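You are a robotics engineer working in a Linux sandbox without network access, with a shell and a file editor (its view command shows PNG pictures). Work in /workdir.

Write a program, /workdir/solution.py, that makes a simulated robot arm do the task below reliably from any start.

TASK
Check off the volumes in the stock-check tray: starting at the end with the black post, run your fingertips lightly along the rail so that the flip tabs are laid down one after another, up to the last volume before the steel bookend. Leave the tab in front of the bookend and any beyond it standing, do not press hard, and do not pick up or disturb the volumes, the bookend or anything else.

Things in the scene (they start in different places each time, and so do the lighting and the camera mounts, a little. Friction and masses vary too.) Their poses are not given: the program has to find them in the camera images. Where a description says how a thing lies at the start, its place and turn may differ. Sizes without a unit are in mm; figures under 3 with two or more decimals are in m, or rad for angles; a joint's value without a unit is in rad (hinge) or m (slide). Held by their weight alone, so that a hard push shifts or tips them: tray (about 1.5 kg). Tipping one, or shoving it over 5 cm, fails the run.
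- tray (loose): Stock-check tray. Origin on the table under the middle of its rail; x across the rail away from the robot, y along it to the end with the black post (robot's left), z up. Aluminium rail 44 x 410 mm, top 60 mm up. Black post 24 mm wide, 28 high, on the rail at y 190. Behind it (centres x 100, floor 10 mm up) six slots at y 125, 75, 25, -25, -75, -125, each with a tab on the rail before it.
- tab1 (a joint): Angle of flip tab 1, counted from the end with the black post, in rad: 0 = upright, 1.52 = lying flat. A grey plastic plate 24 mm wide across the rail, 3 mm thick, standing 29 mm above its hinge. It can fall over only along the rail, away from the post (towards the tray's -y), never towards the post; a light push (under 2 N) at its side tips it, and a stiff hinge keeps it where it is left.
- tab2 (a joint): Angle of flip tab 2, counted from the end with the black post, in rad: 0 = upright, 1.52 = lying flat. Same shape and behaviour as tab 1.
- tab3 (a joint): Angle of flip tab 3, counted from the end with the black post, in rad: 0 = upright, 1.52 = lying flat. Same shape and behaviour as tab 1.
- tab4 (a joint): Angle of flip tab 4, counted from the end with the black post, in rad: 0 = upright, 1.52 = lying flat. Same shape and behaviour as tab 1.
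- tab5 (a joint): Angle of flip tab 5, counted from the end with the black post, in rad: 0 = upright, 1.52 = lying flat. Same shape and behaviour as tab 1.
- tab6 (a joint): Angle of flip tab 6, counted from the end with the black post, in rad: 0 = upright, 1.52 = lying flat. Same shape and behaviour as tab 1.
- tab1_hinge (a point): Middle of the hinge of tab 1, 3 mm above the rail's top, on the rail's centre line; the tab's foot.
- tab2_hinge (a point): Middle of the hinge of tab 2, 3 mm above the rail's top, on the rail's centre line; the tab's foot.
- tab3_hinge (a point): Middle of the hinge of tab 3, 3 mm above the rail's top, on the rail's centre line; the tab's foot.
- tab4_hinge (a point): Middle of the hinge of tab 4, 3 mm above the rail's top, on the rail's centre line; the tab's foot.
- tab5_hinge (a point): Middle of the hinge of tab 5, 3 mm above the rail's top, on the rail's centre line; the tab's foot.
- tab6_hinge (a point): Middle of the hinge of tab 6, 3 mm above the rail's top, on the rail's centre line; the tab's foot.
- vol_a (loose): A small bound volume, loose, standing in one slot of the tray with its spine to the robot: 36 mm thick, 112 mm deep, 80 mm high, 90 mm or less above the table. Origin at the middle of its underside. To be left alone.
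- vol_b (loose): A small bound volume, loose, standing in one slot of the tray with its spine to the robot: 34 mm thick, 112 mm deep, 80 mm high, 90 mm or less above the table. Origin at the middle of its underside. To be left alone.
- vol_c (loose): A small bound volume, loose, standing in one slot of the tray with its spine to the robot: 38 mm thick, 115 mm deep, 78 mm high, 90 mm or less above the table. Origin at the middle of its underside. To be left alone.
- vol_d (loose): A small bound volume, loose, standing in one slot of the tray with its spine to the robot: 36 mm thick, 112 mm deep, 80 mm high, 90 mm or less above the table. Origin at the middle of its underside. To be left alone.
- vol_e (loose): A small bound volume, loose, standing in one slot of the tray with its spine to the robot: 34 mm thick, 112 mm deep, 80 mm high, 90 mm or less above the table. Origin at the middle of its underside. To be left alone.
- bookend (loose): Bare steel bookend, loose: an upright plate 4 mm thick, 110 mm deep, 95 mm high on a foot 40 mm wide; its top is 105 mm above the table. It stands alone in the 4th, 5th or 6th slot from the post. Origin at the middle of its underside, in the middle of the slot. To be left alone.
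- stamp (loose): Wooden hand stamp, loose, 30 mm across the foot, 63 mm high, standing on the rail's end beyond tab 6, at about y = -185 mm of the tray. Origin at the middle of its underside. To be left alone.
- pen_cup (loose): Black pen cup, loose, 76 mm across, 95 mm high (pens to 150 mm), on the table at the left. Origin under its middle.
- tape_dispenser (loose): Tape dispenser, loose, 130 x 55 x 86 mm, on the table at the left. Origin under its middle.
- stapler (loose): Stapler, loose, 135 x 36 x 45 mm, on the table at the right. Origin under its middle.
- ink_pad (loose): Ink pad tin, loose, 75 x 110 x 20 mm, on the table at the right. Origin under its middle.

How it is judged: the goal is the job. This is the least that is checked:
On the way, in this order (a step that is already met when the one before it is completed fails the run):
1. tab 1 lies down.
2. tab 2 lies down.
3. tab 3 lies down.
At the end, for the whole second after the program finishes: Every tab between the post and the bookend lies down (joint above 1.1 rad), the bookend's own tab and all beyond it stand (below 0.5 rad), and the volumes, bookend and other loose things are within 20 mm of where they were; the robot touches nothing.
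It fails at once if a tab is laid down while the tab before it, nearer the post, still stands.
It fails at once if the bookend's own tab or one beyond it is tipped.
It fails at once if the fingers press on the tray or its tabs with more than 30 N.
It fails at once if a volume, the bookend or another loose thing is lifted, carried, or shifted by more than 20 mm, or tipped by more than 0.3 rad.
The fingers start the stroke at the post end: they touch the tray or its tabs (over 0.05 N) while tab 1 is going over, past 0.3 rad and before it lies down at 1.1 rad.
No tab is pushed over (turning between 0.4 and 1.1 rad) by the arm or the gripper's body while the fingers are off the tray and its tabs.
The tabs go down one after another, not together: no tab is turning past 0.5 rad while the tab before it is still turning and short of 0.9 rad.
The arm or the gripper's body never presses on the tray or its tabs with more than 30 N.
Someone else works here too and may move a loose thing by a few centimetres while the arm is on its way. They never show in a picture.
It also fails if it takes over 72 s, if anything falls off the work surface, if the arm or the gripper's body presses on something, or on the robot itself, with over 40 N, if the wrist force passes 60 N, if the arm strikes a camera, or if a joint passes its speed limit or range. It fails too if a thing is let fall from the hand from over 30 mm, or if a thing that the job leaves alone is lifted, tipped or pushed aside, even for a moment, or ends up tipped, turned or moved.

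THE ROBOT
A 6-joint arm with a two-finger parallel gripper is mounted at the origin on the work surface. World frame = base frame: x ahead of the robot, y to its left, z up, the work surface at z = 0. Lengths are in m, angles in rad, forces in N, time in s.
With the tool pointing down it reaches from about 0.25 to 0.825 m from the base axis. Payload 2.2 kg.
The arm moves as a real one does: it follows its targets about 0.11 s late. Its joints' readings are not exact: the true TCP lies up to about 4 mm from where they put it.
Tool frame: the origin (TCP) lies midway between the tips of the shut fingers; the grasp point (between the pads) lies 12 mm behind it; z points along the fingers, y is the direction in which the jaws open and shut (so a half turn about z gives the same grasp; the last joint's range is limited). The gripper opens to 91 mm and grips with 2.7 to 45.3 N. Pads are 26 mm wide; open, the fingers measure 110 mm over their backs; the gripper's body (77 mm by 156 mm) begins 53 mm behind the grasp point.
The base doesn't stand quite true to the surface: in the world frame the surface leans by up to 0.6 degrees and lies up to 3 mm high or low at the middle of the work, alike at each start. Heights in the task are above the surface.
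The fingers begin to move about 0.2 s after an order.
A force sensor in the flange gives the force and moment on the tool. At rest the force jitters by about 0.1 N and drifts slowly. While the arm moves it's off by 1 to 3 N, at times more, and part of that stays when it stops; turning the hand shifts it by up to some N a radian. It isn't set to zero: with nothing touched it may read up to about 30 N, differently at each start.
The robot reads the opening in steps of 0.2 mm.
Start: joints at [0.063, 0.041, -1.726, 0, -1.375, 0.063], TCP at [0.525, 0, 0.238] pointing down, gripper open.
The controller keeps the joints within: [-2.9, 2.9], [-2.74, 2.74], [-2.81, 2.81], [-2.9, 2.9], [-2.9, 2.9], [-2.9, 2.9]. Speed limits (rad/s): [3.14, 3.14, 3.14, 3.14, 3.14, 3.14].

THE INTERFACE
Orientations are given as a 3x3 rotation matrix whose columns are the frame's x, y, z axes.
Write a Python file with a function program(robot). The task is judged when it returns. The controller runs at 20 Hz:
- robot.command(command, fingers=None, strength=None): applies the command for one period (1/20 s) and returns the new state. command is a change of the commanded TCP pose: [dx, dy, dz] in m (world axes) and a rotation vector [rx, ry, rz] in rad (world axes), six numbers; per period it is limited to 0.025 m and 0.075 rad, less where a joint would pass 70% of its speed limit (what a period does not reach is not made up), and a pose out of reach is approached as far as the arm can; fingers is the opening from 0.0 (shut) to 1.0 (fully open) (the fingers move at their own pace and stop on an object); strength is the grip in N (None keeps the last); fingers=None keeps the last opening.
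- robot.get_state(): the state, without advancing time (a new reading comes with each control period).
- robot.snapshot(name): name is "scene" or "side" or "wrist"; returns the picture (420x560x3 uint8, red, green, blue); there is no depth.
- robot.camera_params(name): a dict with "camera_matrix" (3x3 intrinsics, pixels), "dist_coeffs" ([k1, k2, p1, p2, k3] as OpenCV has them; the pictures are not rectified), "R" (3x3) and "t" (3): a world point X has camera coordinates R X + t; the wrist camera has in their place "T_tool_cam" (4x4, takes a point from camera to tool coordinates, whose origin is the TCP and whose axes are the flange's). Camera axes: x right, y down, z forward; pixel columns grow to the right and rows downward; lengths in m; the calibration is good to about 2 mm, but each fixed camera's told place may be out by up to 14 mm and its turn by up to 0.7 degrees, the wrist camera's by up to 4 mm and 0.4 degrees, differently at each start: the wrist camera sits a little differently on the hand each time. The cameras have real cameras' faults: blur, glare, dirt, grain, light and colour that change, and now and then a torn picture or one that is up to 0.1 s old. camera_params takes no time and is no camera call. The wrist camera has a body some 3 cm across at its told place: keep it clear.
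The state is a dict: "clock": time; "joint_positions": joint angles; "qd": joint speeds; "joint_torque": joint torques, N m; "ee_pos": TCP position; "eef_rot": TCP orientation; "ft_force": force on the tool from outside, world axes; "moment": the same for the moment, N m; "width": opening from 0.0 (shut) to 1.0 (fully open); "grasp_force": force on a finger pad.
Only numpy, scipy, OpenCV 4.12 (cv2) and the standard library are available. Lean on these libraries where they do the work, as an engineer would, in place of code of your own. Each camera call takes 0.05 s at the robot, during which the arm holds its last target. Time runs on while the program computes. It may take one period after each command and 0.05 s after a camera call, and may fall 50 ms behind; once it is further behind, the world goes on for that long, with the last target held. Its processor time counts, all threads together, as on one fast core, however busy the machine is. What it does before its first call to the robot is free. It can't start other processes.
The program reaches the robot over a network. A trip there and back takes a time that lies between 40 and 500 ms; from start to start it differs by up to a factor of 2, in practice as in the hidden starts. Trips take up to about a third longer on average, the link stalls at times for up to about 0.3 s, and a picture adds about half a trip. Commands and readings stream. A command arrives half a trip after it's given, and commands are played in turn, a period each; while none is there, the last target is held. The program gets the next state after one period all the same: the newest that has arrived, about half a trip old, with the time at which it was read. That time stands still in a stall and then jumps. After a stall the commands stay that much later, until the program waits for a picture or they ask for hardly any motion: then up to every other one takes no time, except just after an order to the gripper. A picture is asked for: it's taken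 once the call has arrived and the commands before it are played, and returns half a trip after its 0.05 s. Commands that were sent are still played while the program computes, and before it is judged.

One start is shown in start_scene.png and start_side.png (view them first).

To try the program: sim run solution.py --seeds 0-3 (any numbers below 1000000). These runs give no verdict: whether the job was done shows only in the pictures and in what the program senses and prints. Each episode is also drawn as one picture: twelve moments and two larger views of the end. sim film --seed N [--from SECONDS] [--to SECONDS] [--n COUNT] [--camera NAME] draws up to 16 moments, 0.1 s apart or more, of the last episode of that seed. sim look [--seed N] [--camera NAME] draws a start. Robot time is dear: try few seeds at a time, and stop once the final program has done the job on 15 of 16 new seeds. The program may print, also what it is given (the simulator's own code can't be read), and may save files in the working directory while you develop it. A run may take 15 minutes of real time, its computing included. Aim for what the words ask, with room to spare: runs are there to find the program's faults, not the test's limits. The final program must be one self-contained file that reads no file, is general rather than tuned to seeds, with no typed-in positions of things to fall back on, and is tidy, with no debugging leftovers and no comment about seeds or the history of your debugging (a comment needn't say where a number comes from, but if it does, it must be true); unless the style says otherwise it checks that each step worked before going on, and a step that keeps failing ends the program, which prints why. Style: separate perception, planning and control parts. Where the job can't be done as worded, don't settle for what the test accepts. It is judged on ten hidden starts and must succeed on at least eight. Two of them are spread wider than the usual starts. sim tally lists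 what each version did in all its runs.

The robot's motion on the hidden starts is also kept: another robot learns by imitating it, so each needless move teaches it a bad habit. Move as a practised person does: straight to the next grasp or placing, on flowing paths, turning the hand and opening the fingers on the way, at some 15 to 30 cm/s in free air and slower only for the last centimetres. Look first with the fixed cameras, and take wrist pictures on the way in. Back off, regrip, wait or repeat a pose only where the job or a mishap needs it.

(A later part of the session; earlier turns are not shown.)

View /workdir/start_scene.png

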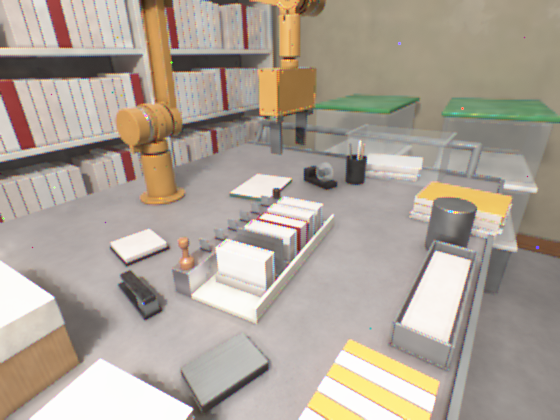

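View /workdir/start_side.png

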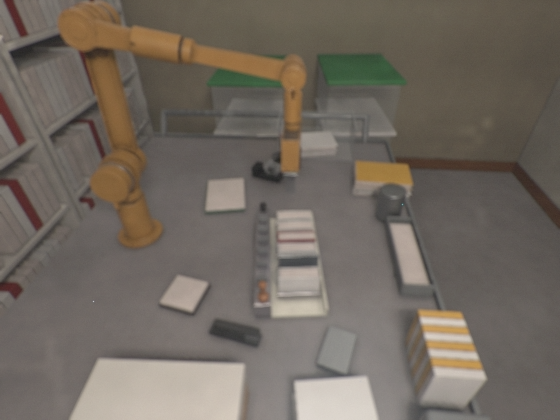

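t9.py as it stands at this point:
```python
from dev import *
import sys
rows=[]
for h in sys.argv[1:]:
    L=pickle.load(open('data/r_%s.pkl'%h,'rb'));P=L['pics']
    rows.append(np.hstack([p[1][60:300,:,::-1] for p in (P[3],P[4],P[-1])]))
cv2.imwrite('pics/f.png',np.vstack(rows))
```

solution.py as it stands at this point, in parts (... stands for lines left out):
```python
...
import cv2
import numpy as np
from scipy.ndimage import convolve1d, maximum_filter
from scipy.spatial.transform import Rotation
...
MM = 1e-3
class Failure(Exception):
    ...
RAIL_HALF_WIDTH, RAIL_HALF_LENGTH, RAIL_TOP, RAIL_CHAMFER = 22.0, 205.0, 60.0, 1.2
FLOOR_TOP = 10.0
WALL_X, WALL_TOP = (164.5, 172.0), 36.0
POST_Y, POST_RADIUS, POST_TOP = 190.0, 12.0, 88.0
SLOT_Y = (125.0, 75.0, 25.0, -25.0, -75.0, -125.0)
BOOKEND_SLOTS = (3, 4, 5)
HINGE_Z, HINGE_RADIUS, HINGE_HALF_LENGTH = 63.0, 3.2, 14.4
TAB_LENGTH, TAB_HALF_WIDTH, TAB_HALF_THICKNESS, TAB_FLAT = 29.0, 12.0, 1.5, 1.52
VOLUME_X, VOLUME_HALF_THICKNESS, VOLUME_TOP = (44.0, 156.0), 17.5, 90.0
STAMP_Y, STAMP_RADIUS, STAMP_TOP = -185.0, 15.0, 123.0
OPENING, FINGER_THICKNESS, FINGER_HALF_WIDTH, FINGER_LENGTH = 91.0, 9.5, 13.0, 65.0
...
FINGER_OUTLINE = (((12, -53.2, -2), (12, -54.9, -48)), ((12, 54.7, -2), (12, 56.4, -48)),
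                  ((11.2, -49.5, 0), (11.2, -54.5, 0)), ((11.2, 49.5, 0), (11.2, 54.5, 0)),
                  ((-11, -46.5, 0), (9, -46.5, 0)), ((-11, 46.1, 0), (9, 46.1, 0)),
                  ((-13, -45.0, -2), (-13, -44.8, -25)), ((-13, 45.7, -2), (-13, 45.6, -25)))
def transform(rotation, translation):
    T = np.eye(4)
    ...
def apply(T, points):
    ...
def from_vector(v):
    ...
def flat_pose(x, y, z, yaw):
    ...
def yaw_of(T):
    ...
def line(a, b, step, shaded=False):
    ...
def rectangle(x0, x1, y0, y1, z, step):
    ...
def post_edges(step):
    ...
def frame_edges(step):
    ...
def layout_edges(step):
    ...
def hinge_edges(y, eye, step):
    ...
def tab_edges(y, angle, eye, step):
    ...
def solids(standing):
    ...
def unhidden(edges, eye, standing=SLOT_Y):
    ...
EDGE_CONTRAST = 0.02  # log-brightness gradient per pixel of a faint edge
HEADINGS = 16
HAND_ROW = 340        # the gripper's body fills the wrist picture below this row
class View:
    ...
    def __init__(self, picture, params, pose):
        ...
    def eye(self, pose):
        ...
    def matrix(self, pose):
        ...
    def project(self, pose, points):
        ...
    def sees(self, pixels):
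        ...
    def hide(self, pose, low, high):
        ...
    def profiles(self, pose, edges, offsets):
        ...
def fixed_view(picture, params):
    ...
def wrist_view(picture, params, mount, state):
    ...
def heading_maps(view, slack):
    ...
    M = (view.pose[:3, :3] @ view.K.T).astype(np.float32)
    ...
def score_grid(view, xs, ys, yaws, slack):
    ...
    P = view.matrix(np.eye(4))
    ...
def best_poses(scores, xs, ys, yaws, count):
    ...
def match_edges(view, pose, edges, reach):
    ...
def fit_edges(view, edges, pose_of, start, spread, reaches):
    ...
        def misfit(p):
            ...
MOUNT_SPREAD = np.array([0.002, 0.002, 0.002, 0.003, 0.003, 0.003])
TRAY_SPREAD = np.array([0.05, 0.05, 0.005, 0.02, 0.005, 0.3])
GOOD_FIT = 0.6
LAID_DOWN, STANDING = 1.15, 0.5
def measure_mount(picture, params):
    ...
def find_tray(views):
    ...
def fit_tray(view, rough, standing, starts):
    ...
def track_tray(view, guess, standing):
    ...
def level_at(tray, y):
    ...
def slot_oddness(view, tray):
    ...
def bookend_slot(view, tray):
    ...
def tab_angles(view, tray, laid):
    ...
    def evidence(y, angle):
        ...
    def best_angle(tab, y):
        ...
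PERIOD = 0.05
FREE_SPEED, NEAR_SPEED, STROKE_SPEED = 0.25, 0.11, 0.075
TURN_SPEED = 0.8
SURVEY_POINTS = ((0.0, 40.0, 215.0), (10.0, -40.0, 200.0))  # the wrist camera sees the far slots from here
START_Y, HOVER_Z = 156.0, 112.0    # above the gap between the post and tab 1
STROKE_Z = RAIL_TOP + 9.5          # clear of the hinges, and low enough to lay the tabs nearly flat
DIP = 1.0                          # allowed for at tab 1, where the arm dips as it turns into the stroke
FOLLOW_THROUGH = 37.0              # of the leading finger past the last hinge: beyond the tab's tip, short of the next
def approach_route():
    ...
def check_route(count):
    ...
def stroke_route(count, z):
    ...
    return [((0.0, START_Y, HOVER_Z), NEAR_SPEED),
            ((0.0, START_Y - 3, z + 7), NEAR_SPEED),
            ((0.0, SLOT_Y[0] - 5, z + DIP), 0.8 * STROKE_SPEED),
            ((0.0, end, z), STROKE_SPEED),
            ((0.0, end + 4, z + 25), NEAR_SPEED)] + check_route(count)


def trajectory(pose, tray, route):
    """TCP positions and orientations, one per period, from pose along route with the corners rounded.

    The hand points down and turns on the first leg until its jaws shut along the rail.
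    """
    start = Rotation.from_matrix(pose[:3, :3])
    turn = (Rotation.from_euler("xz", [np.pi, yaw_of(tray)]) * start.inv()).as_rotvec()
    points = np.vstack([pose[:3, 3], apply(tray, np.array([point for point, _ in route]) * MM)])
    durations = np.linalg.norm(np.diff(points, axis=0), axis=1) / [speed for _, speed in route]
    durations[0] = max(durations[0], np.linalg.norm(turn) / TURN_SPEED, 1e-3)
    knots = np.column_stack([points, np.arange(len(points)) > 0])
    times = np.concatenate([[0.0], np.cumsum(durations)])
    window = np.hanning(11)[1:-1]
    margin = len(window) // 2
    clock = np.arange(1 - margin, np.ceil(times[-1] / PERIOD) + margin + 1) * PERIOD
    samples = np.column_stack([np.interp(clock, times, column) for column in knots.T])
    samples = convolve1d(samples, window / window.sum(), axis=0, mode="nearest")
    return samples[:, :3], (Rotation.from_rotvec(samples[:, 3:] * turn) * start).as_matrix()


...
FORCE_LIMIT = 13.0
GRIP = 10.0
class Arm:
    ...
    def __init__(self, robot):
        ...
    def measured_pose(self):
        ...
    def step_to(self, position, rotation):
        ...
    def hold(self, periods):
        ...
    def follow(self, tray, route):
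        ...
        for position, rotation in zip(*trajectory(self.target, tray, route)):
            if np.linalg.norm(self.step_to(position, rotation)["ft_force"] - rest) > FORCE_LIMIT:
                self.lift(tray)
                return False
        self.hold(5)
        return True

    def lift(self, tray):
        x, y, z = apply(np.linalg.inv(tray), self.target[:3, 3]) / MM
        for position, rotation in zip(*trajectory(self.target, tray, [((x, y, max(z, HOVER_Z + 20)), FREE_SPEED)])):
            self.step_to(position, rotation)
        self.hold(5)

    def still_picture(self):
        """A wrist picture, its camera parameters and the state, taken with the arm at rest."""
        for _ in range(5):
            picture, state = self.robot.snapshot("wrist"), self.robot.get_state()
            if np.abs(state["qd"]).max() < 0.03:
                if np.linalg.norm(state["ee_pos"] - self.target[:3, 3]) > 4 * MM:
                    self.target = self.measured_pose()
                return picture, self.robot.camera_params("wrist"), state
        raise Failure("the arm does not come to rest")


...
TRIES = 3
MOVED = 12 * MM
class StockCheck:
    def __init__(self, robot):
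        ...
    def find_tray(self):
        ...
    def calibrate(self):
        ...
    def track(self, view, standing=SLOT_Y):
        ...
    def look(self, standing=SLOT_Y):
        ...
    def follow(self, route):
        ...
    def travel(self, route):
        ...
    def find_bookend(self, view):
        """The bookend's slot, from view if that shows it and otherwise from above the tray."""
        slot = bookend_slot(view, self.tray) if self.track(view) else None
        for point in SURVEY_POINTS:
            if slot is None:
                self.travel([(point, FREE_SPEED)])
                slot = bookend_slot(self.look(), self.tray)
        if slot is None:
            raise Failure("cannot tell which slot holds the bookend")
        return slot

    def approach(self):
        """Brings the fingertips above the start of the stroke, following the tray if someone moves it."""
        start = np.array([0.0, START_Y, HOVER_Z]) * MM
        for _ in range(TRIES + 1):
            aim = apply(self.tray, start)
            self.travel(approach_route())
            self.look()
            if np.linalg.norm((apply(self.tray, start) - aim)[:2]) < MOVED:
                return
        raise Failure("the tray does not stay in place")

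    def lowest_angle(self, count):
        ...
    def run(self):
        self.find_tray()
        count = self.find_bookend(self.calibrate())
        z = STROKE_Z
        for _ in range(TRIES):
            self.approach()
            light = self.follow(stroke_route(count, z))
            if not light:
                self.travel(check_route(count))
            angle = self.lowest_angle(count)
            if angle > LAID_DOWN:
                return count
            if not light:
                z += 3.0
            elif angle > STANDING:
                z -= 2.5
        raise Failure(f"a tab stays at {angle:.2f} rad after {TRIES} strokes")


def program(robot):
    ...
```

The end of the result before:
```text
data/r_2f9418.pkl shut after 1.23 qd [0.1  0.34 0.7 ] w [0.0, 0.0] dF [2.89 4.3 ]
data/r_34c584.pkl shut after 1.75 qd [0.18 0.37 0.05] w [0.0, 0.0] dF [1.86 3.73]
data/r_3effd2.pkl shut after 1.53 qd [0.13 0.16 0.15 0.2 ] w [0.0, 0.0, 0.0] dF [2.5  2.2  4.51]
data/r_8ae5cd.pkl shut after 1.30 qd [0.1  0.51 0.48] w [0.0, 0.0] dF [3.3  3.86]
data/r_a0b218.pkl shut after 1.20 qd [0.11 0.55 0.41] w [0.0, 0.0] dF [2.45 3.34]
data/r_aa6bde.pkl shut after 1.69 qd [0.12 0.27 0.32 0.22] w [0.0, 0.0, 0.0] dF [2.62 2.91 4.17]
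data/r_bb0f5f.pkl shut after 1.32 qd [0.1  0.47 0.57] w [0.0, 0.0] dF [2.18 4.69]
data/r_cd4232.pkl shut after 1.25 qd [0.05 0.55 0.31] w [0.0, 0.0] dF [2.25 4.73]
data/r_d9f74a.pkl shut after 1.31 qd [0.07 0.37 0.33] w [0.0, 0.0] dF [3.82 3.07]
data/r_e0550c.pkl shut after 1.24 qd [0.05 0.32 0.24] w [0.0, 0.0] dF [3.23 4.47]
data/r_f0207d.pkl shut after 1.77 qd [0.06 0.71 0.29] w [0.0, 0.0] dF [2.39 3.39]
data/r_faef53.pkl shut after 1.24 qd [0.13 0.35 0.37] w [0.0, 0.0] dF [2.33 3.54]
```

```bash
cd /workdir; python3 - <<'E'
s=open('solution.py').read()
def rep(a,b):
    global s
    assert a in s,a
    s=s.replace(a,b)
rep(".max() < 0.03:",".max() < 0.015:")
rep('''    def still_picture(self):''','''    def await_shut(self):
        for _ in range(40):
            if self.robot.get_state()["width"] < 0.03:
                return
            self.hold(1)
        raise Failure("the fingers do not shut")

    def still_picture(self):''')
rep('''            self.look()
            if np.linalg.norm((apply(self.tray, start) - aim)[:2]) < MOVED:
                return
''','''            self.arm.await_shut()
            self.look()
            shift = np.linalg.norm((apply(self.tray, start) - aim)[:2])
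            if shift < MOVED:
                return
            print(f"The tray is {shift / MM:.0f} mm from where it was; following it.")
''')
rep('''                return count
            if not light:''','''                return count
            print(f"A tab is still at {angle:.2f} rad.")
            if not light:''')
rep('''f"a tab stays at {angle:.2f} rad after {TRIES} strokes"''','''f"the tabs are not all down after {TRIES} strokes"''')
rep('''    def lift(self, tray):
        x, y, z = apply(np.linalg.inv(tray), self.target[:3, 3]) / MM
        for position, rotation in zip(*trajectory(self.target, tray, [((x, y, max(z, HOVER_Z + 20)), FREE_SPEED)])):
''','''    def lift(self, tray):
        for position, rotation in zip(*trajectory(self.target, tray, lift_route(self.target, tray))):
''')
rep('''def trajectory(pose''','''def lift_route(pose, tray):
    """Straight up, clear of everything on the tray."""
    x, y, z = apply(np.linalg.inv(tray), pose[:3, 3]) / MM
    return [((x, y, max(z + 10, STAMP_TOP + 10)), FREE_SPEED)]


def trajectory(pose''')
open('solution.py','w').write(s)
E
cat > inj1.py <<'E'

_fb=StockCheck.find_bookend
def fb(self,v):
    n=_fb(self,v);self.tray=self.tray@flat_pose(OFF[0],OFF[1],0,OFF[2]);return n
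StockCheck.find_bookend=fb
E
(cat solution.py wrap_tail.py inj1.py; echo "OFF=(.02,-.04,.06)") > d1.py; (cat solution.py wrap_tail.py inj1.py; echo "OFF=(-.03,.035,-.05)") > d2.py; (cat solution.py wrap_tail.py; echo "STROKE_Z+=6") > d3.py
(sim run d1.py --seeds 8-8 & sim run d2.py --seeds 9-9 & sim run d3.py --seeds 10-10 & wait) | cat; sed -n '/^# Planning/,$p' solution.py
```

```text
seed 9: ran (11.62 s, 0.82 s of it while the program computed)
  peaks (forces smoothed over 0.04 s; joint_speed as a share of its limit): {'wrist_N': 1.97, 'joint_speed': 0.14}
  printed:
    t 1.33 [501.   20.5   1.2] yaw 0.131 [ -4.8 -13.4] z125 62.8 q 0.92
    odd [0.04 0.03 0.02 0.02 0.68 0.11]
    t 3.53 [498.4  19.7  -1.2] yaw 0.128 [  5.7 -13.9] z125 60.6 q 0.89
    The tray is 41 mm from where it was; following it.
    t 4.92 [499.9  19.7  -0.4] yaw 0.131 [  5.6 -18.3] z125 61.9 q 0.97
    t 10.10 [500.6  20.6   1.2] yaw 0.132 [ -6.6 -12.5] z125 62.6 q 0.88
    tabs [1.24 1.24 1.28 1.32 0.12 0.2 ]
    DONE 4 10.2083
    59d3bd
seed 8: ran (11.71 s, 0.71 s of it while the program computed)
  peaks (forces smoothed over 0.04 s; joint_speed as a share of its limit): {'wrist_N': 2.35, 'joint_speed': 0.15}
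  printed:
    t 1.30 [490.  -31.    0.5] yaw 0.135 [ -3.1 -10.8] z125 61.8 q 0.97
    odd [0.01 0.02 0.01 0.02 0.04 0.4 ]
    t 3.17 [489.  -32.   -1.3] yaw 0.136 [ -2.2 -14.3] z125 60.4 q 0.86
    The tray is 41 mm from where it was; following it.
    t 4.50 [488.4 -31.9  -1.4] yaw 0.134 [ -0.6 -16.6] z125 60.6 q 0.94
    t 10.24 [490.5 -31.7  -0.1] yaw 0.135 [-2.5 -7.2] z125 60.7 q 1.00
    tabs [1.28 1.36 1.28 1.28 1.28 0.08]
    DONE 5 10.2417
    cb13f7
seed 9 drawn, picture: /workdir/pics/film_33_9.png
1 run
seed 8 drawn, picture: /workdir/pics/film_34_8.png
1 run
seed 10: ran (18.02 s, 1.07 s of it while the program computed)
  peaks (forces smoothed over 0.04 s; joint_speed as a share of its limit): {'wrist_N': 1.19, 'joint_speed': 0.18}
  printed:
    t 1.15 [531.4  35.5   0.7] yaw -0.180 [ -6.6 -14.4] z125 62.6 q 0.99
    odd [0.02 0.02 0.01 0.03 0.05 0.49]
    t 3.17 [530.3  35.3  -2.3] yaw -0.183 [ -3.9 -20.4] z125 60.3 q 0.97
    t 8.84 [531.4  35.9   1. ] yaw -0.181 [ -4.9 -15.5] z125 63.0 q 1.00
    tabs [1.16 1.08 1.12 1.04 1.16 0.16]
    A tab is still at 1.04 rad.
    t 10.88 [530.2  35.1  -2.1] yaw -0.182 [ -3.4 -19.2] z125 60.3 q 0.96
    t 16.58 [531.2  35.8   0.8] yaw -0.180 [ -3.3 -14.7] z125 62.7 q 1.00
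    tabs [1.2  1.2  1.16 1.16 1.16 0.16]
    DONE 5 16.65
    f28aea
seed 10 drawn, picture: /workdir/pics/film_35_10.png
1 run
# Planning: routes are lists of (point in the tray's frame in mm, speed towards it in m/s)
# ---------------------------------------------------------------------------
PERIOD = 0.05
FREE_SPEED, NEAR_SPEED, STROKE_SPEED = 0.25, 0.11, 0.075
TURN_SPEED = 0.8
SURVEY_POINTS = ((0.0, 40.0, 215.0), (10.0, -40.0, 200.0))  # the wrist camera sees the far slots from here
START_Y, HOVER_Z = 156.0, 112.0    # above the gap between the post and tab 1
STROKE_Z = RAIL_TOP + 9.5          # clear of the hinges, and low enough to lay the tabs nearly flat
DIP = 1.0                          # allowed for at tab 1, where the arm dips as it turns into the stroke
FOLLOW_THROUGH = 37.0              # of the leading finger past the last hinge: beyond the tab's tip, short of the next


def approach_route():
    return [((0.0, START_Y, HOVER_Z), FREE_SPEED)]


def check_route(count):
    """To where the wrist camera sees the first count tabs and the next."""
    return [((-10.0, SLOT_Y[count - 1] + 35, 160.0 + 10 * count), FREE_SPEED)]


def stroke_route(count, z):
    """Down behind the post, along the rail at height z over the first count tabs, and away."""
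    end = SLOT_Y[count - 1] - FOLLOW_THROUGH + FINGER_THICKNESS
    return [((0.0, START_Y, HOVER_Z), NEAR_SPEED),
            ((0.0, START_Y - 3, z + 7), NEAR_SPEED),
            ((0.0, SLOT_Y[0] - 5, z + DIP), 0.8 * STROKE_SPEED),
            ((0.0, end, z), STROKE_SPEED),
            ((0.0, end + 4, z + 25), NEAR_SPEED)] + check_route(count)


def lift_route(pose, tray):
    """Straight up, clear of everything on the tray."""
    x, y, z = apply(np.linalg.inv(tray), pose[:3, 3]) / MM
    return [((x, y, max(z + 10, STAMP_TOP + 10)), FREE_SPEED)]


def trajectory(pose, tray, route):
    """TCP positions and orientations, one per period, from pose along route with the corners rounded.

    The hand points down and turns on the first leg until its jaws shut along the rail.
    """
    start = Rotation.from_matrix(pose[:3, :3])
    turn = (Rotation.from_euler("xz", [np.pi, yaw_of(tray)]) * start.inv()).as_rotvec()
    points = np.vstack([pose[:3, 3], apply(tray, np.array([point for point, _ in route]) * MM)])
    durations = np.linalg.norm(np.diff(points, axis=0), axis=1) / [speed for _, speed in route]
    durations[0] = max(durations[0], np.linalg.norm(turn) / TURN_SPEED, 1e-3)
    knots = np.column_stack([points, np.arange(len(points)) > 0])
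    times = np.concatenate([[0.0], np.cumsum(durations)])
    window = np.hanning(11)[1:-1]
    margin = len(window) // 2
    clock = np.arange(1 - margin, np.ceil(times[-1] / PERIOD) + margin + 1) * PERIOD
    samples = np.column_stack([np.interp(clock, times, column) for column in knots.T])
    samples = convolve1d(samples, window / window.sum(), axis=0, mode="nearest")
    return samples[:, :3], (Rotation.from_rotvec(samples[:, 3:] * turn) * start).as_matrix()


# ---------------------------------------------------------------------------
# Control
# ---------------------------------------------------------------------------
FORCE_LIMIT = 13.0
GRIP = 10.0


class Arm:
    """Streams trajectories with the fingers shut, and keeps track of the commanded pose."""

    def __init__(self, robot):
        self.robot = robot
        self.target = self.measured_pose()

    def measured_pose(self):
        state = self.robot.get_state()
        return transform(state["eef_rot"], state["ee_pos"])

    def step_to(self, position, rotation):
        turn = Rotation.from_matrix(rotation @ self.target[:3, :3].T).as_rotvec()
        command = np.concatenate([position - self.target[:3, 3], turn])
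        self.target = transform(rotation, position)
        return self.robot.command(command, fingers=0.0, strength=GRIP)

    def hold(self, periods):
        for _ in range(periods):
            self.step_to(self.target[:3, 3], self.target[:3, :3])

    def follow(self, tray, route):
        """Runs the route and lets the arm settle. If the hand meets resistance, lifts it and returns False."""
        rest = np.array(self.robot.get_state()["ft_force"])
        for position, rotation in zip(*trajectory(self.target, tray, route)):
            if np.linalg.norm(self.step_to(position, rotation)["ft_force"] - rest) > FORCE_LIMIT:
                self.lift(tray)
                return False
        self.hold(5)
        return True

    def lift(self, tray):
        for position, rotation in zip(*trajectory(self.target, tray, lift_route(self.target, tray))):
            self.step_to(position, rotation)
        self.hold(5)

    def await_shut(self):
        for _ in range(40):
            if self.robot.get_state()["width"] < 0.03:
                return
            self.hold(1)
        raise Failure("the fingers do not shut")

    def still_picture(self):
        """A wrist picture, its camera parameters and the state, taken with the arm at rest."""
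        for _ in range(5):
            picture, state = self.robot.snapshot("wrist"), self.robot.get_state()
            if np.abs(state["qd"]).max() < 0.015:
                if np.linalg.norm(state["ee_pos"] - self.target[:3, 3]) > 4 * MM:
                    self.target = self.measured_pose()
                return picture, self.robot.camera_params("wrist"), state
        raise Failure("the arm does not come to rest")


# ---------------------------------------------------------------------------
# The job
# ---------------------------------------------------------------------------
TRIES = 3
MOVED = 12 * MM


class StockCheck:
    def __init__(self, robot):
        self.robot = robot
        self.arm = Arm(robot)
        self.mount = None
        self.tray = None

    def find_tray(self):
        self.tray = find_tray([fixed_view(self.robot.snapshot(name), self.robot.camera_params(name))
                               for name in ("scene", "side")])

    def calibrate(self):
        """Measures the wrist camera's mount while the fingers are still open; returns the view used."""
        for _ in range(TRIES):
            picture, params, state = self.arm.still_picture()
            self.mount, quality = measure_mount(picture, params)
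            if quality > GOOD_FIT:
                return wrist_view(picture, params, self.mount, state)
        raise Failure("the wrist camera cannot make out the fingers")

    def track(self, view, standing=SLOT_Y):
        tray, quality = track_tray(view, self.tray, standing)
        if quality > GOOD_FIT:
            self.tray = tray
        return quality > GOOD_FIT

    def look(self, standing=SLOT_Y):
        """Updates the tray's pose from a new wrist picture, and returns the view."""
        for attempt in range(TRIES):
            if attempt == TRIES - 1:
                self.find_tray()
            picture, params, state = self.arm.still_picture()
            view = wrist_view(picture, params, self.mount, state)
            if self.track(view, standing):
                return view
        raise Failure("the wrist camera cannot make out the tray")

    def follow(self, route):
        return self.arm.follow(level_at(self.tray, SLOT_Y[0]), route)

    def travel(self, route):
        if not self.follow(route):
            raise Failure("the hand met something on its way")

    def find_bookend(self, view):
        """The bookend's slot, from view if that shows it and otherwise from above the tray."""
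        slot = bookend_slot(view, self.tray) if self.track(view) else None
        for point in SURVEY_POINTS:
            if slot is None:
                self.travel([(point, FREE_SPEED)])
                slot = bookend_slot(self.look(), self.tray)
        if slot is None:
            raise Failure("cannot tell which slot holds the bookend")
        return slot

    def approach(self):
        """Brings the fingertips above the start of the stroke, following the tray if someone moves it."""
        start = np.array([0.0, START_Y, HOVER_Z]) * MM
        for _ in range(TRIES + 1):
            aim = apply(self.tray, start)
            self.travel(approach_route())
            self.arm.await_shut()
            self.look()
            shift = np.linalg.norm((apply(self.tray, start) - aim)[:2])
            if shift < MOVED:
                return
            print(f"The tray is {shift / MM:.0f} mm from where it was; following it.")
        raise Failure("the tray does not stay in place")

    def lowest_angle(self, count):
        """Checks that the bookend's tab stands, and returns the smallest angle of the count tabs before it."""
        for _ in range(TRIES):
            angles = tab_angles(self.look(SLOT_Y[count:]), self.tray, count)
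            if np.isnan(angles[:count + 1]).any():
                self.travel(check_route(count))
            elif angles[count] < STANDING:
                return angles[:count].min()
        raise Failure(f"a tab is out of view or the bookend's tab is tipped, angles {angles.round(2)}")

    def run(self):
        self.find_tray()
        count = self.find_bookend(self.calibrate())
        z = STROKE_Z
        for _ in range(TRIES):
            self.approach()
            light = self.follow(stroke_route(count, z))
            if not light:
                self.travel(check_route(count))
            angle = self.lowest_angle(count)
            if angle > LAID_DOWN:
                return count
            print(f"A tab is still at {angle:.2f} rad.")
            if not light:
                z += 3.0
            elif angle > STANDING:
                z -= 2.5
        raise Failure(f"the tabs are not all down after {TRIES} strokes")


def program(robot):
    try:
        count = StockCheck(robot).run()
        print(f"Done: {count} tabs laid down, the bookend's tab left standing.")
    except Failure as failure:
        print(f"Stopped: {failure}.")
```

```bash
cd /workdir; sim run solution.py --seeds 7000-7015 | grep -v drawn; python3 - <<'E'
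import cv2,glob,numpy as np
I=[]
for s in range(7000,7016):
    im=cv2.imread(glob.glob('pics/film_*_%d.png'%s)[0])[675+90:675+290,:600].copy();cv2.putText(im,str(s),(3,195),0,.6,(0,255,255),2);I.append(im)
cv2.imwrite('pics/f.png',np.vstack([np.hstack(I[i:i+2]) for i in range(0,16,2)]))
E
```

View /workdir/pics/f.png

```text
seed 7000: ran (9.73 s, 0.75 s of it while the program computed)
  peaks (forces smoothed over 0.04 s; joint_speed as a share of its limit): {'wrist_N': 2.49, 'joint_speed': 0.14}
  printed:
    Done: 4 tabs laid down, the bookend's tab left standing.
seed 7001: ran (11.37 s, 1.07 s of it while the program computed)
  peaks (forces smoothed over 0.04 s; joint_speed as a share of its limit): {'wrist_N': 2.4, 'joint_speed': 0.15}
  printed:
    Done: 4 tabs laid down, the bookend's tab left standing.
seed 7002: ran (10.73 s, 0.76 s of it while the program computed)
  peaks (forces smoothed over 0.04 s; joint_speed as a share of its limit): {'wrist_N': 4.28, 'joint_speed': 0.18}
  printed:
    Done: 5 tabs laid down, the bookend's tab left standing.
seed 7003: ran (10.17 s, 0.92 s of it while the program computed)
  peaks (forces smoothed over 0.04 s; joint_speed as a share of its limit): {'wrist_N': 2.2, 'joint_speed': 0.22}
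  printed:
    Done: 4 tabs laid down, the bookend's tab left standing.
seed 7004: ran (11.53 s, 1.11 s of it while the program computed)
  peaks (forces smoothed over 0.04 s; joint_speed as a share of its limit): {'wrist_N': 2.19, 'joint_speed': 0.17}
  printed:
    Stopped: a tab is out of view or the bookend's tab is tipped, angles [1.24 1.24 1.2  1.2  1.16 0.72].
seed 7005: ran (10.32 s, 0.97 s of it while the program computed)
  peaks (forces smoothed over 0.04 s; joint_speed as a share of its limit): {'wrist_N': 2.37, 'joint_speed': 0.13}
  printed:
    Done: 4 tabs laid down, the bookend's tab left standing.
seed 7006: ran (10.42 s, 0.78 s of it while the program computed)
  peaks (forces smoothed over 0.04 s; joint_speed as a share of its limit): {'wrist_N': 2.75, 'joint_speed': 0.13}
  printed:
    Done: 4 tabs laid down, the bookend's tab left standing.
seed 7007: ran (11.45 s, 0.89 s of it while the program computed)
  peaks (forces smoothed over 0.04 s; joint_speed as a share of its limit): {'wrist_N': 2.1, 'joint_speed': 0.15}
  printed:
    Done: 5 tabs laid down, the bookend's tab left standing.
seed 7008: ran (10.94 s, 0.92 s of it while the program computed)
  peaks (forces smoothed over 0.04 s; joint_speed as a share of its limit): {'wrist_N': 2.2, 'joint_speed': 0.16}
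  printed:
    Done: 5 tabs laid down, the bookend's tab left standing.
seed 7009: ran (9.48 s, 0.87 s of it while the program computed)
  peaks (forces smoothed over 0.04 s; joint_speed as a share of its limit): {'wrist_N': 2.01, 'joint_speed': 0.13}
  printed:
    Done: 3 tabs laid down, the bookend's tab left standing.
seed 7010: ran (10.49 s, 0.78 s of it while the program computed)
  peaks (forces smoothed over 0.04 s; joint_speed as a share of its limit): {'wrist_N': 2.88, 'joint_speed': 0.15}
  printed:
    Done: 5 tabs laid down, the bookend's tab left standing.
seed 7011: ran (9.76 s, 1.08 s of it while the program computed)
  peaks (forces smoothed over 0.04 s; joint_speed as a share of its limit): {'wrist_N': 2.04, 'joint_speed': 0.16}
  printed:
    Done: 3 tabs laid down, the bookend's tab left standing.
seed 7012: ran (10.97 s, 0.86 s of it while the program computed)
  peaks (forces smoothed over 0.04 s; joint_speed as a share of its limit): {'wrist_N': 2.35, 'joint_speed': 0.23}
  printed:
    Done: 3 tabs laid down, the bookend's tab left standing.
seed 7013: ran (9.75 s, 0.78 s of it while the program computed)
  peaks (forces smoothed over 0.04 s; joint_speed as a share of its limit): {'wrist_N': 2.21, 'joint_speed': 0.17}
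  printed:
    Done: 4 tabs laid down, the bookend's tab left standing.
seed 7014: ran (9.66 s, 0.62 s of it while the program computed)
  peaks (forces smoothed over 0.04 s; joint_speed as a share of its limit): {'wrist_N': 2.49, 'joint_speed': 0.13}
  printed:
    Done: 4 tabs laid down, the bookend's tab left standing.
seed 7015: ran (9.72 s, 0.82 s of it while the program computed)
  peaks (forces smoothed over 0.04 s; joint_speed as a share of its limit): {'wrist_N': 2.1, 'joint_speed': 0.16}
  printed:
    Done: 3 tabs laid down, the bookend's tab left standing.
16 run
```

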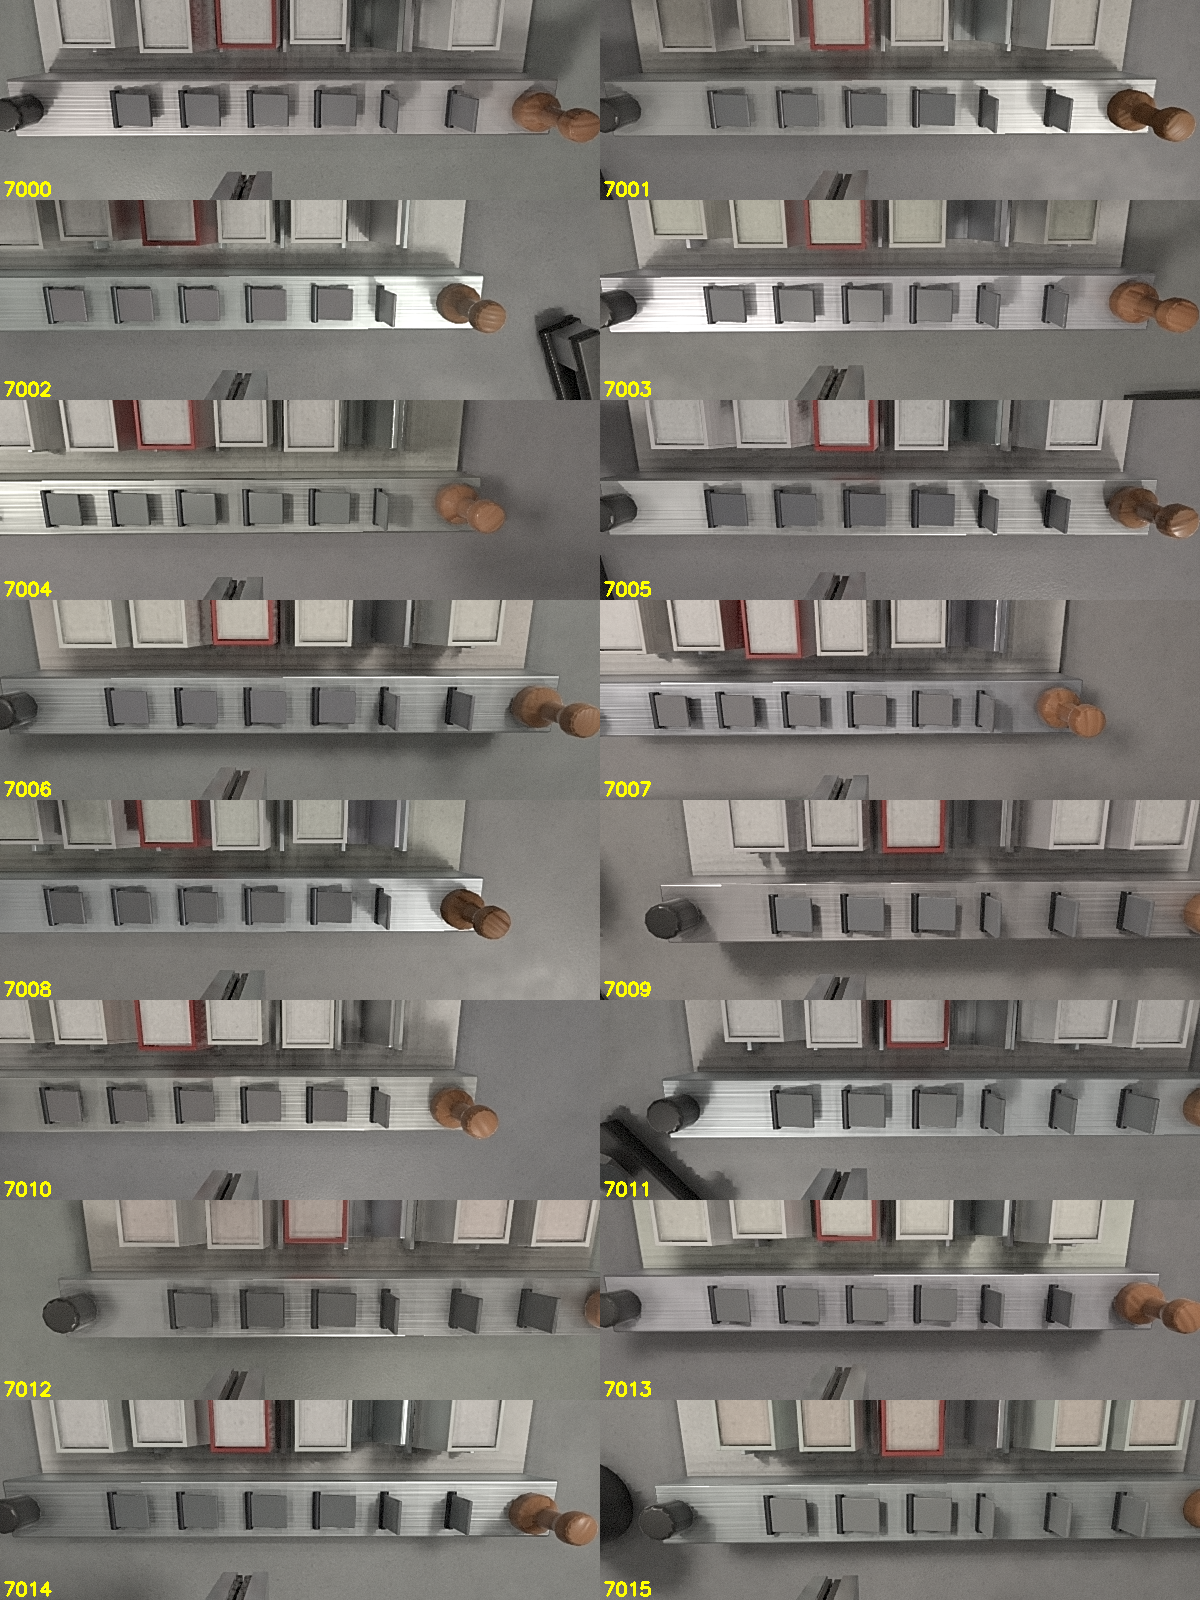

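```bash
cd /workdir; sim film --seed 7002 --from 3.5 --to 9.2 --n 12 --camera wrist | sed 's/.*: //' | xargs -I{} cp {} pics/g.png; python3 - <<'E'
import cv2,glob
im=cv2.imread(sorted(glob.glob('pics/film_*_7004.png'))[0])[675+140:675+250,220:520];cv2.imwrite('pics/f.png',cv2.resize(im,None,fx=4,fy=4,interpolation=cv2.INTER_CUBIC))
E
sim tally | tail -8; grep -niE "seed|debug|DBG|open\(|pickle" solution.py; awk 'length>120' solution.py | wc -l
```

View /workdir/pics/f.png

View /workdir/pics/g.png

```text
version 2, exp.py: 2 runs, on seeds 0-1; peak wrist force 12 N, highest fall 0 mm, largest shift of a thing to be left alone 0 mm
version 3, devrun.py: 6 runs, on seeds 2-7; peak wrist force 15 N, highest fall 0 mm, largest shift of a thing to be left alone 21 mm
version 4, devrun.py: 6 runs, on seeds 2-7; peak wrist force 25 N, highest fall 0 mm, largest shift of a thing to be left alone 0 mm
version 5, devrun.py: 6 runs, on seeds 506,527,534,537,542,555; peak wrist force 2 N, highest fall 0 mm, largest shift of a thing to be left alone 0 mm
version 6, d2.py: 1 runs, on seeds 9; peak wrist force 2 N, highest fall 0 mm, largest shift of a thing to be left alone 0 mm
version 7, d1.py: 1 runs, on seeds 8; peak wrist force 2 N, highest fall 0 mm, largest shift of a thing to be left alone 0 mm
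version 8, d3.py: 1 runs, on seeds 10; peak wrist force 1 N, highest fall 0 mm, largest shift of a thing to be left alone 0 mm
version 9, solution.py as it stands: 16 runs, on seeds 7000-7015; peak wrist force 4 N, highest fall 0 mm, largest shift of a thing to be left alone 0 mm
0
```

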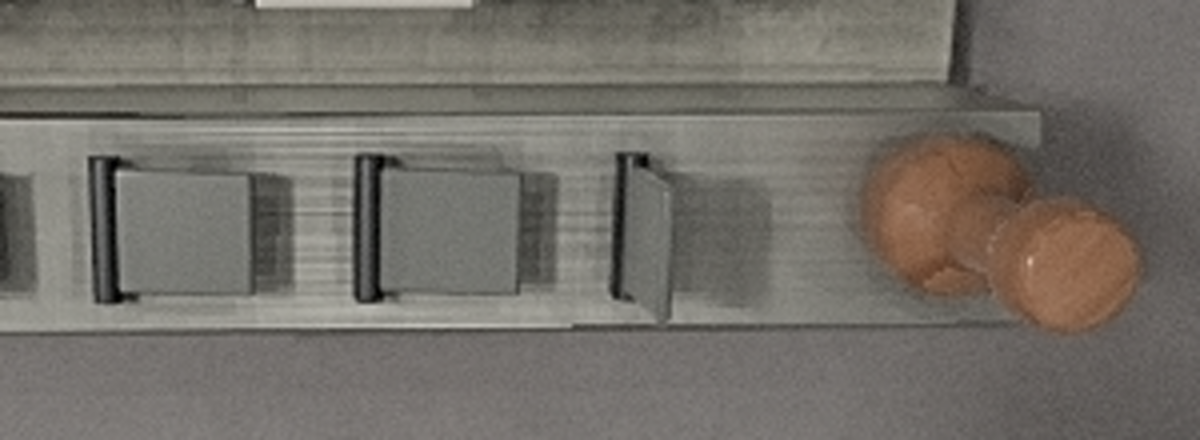

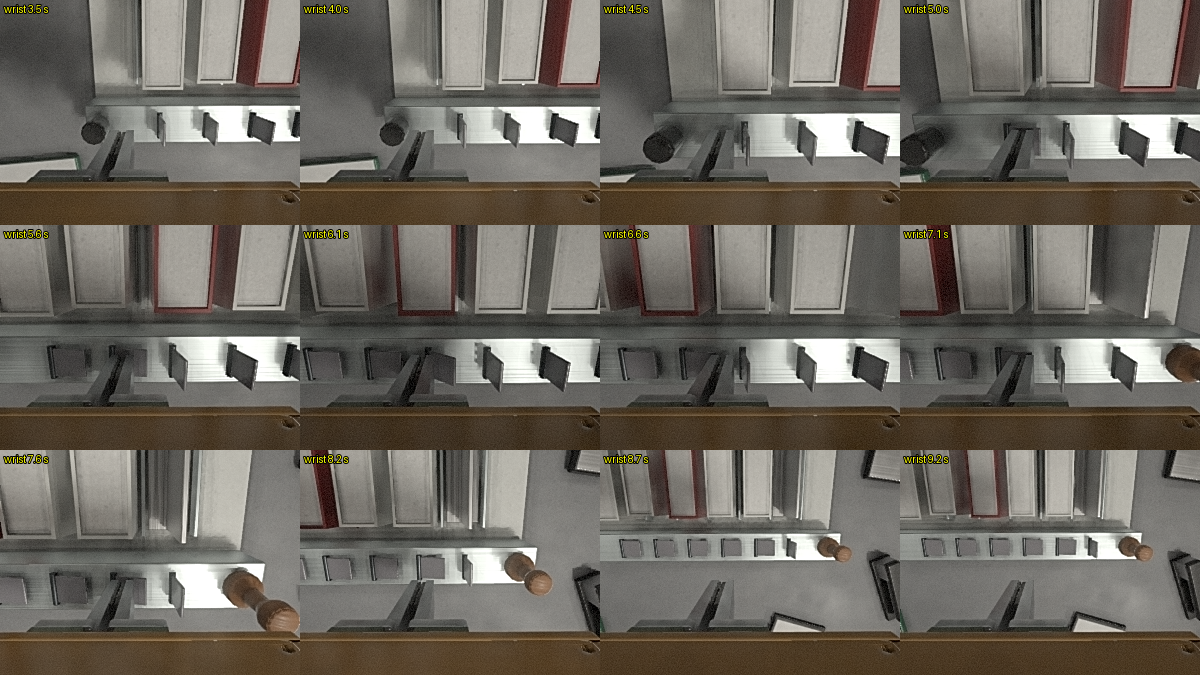

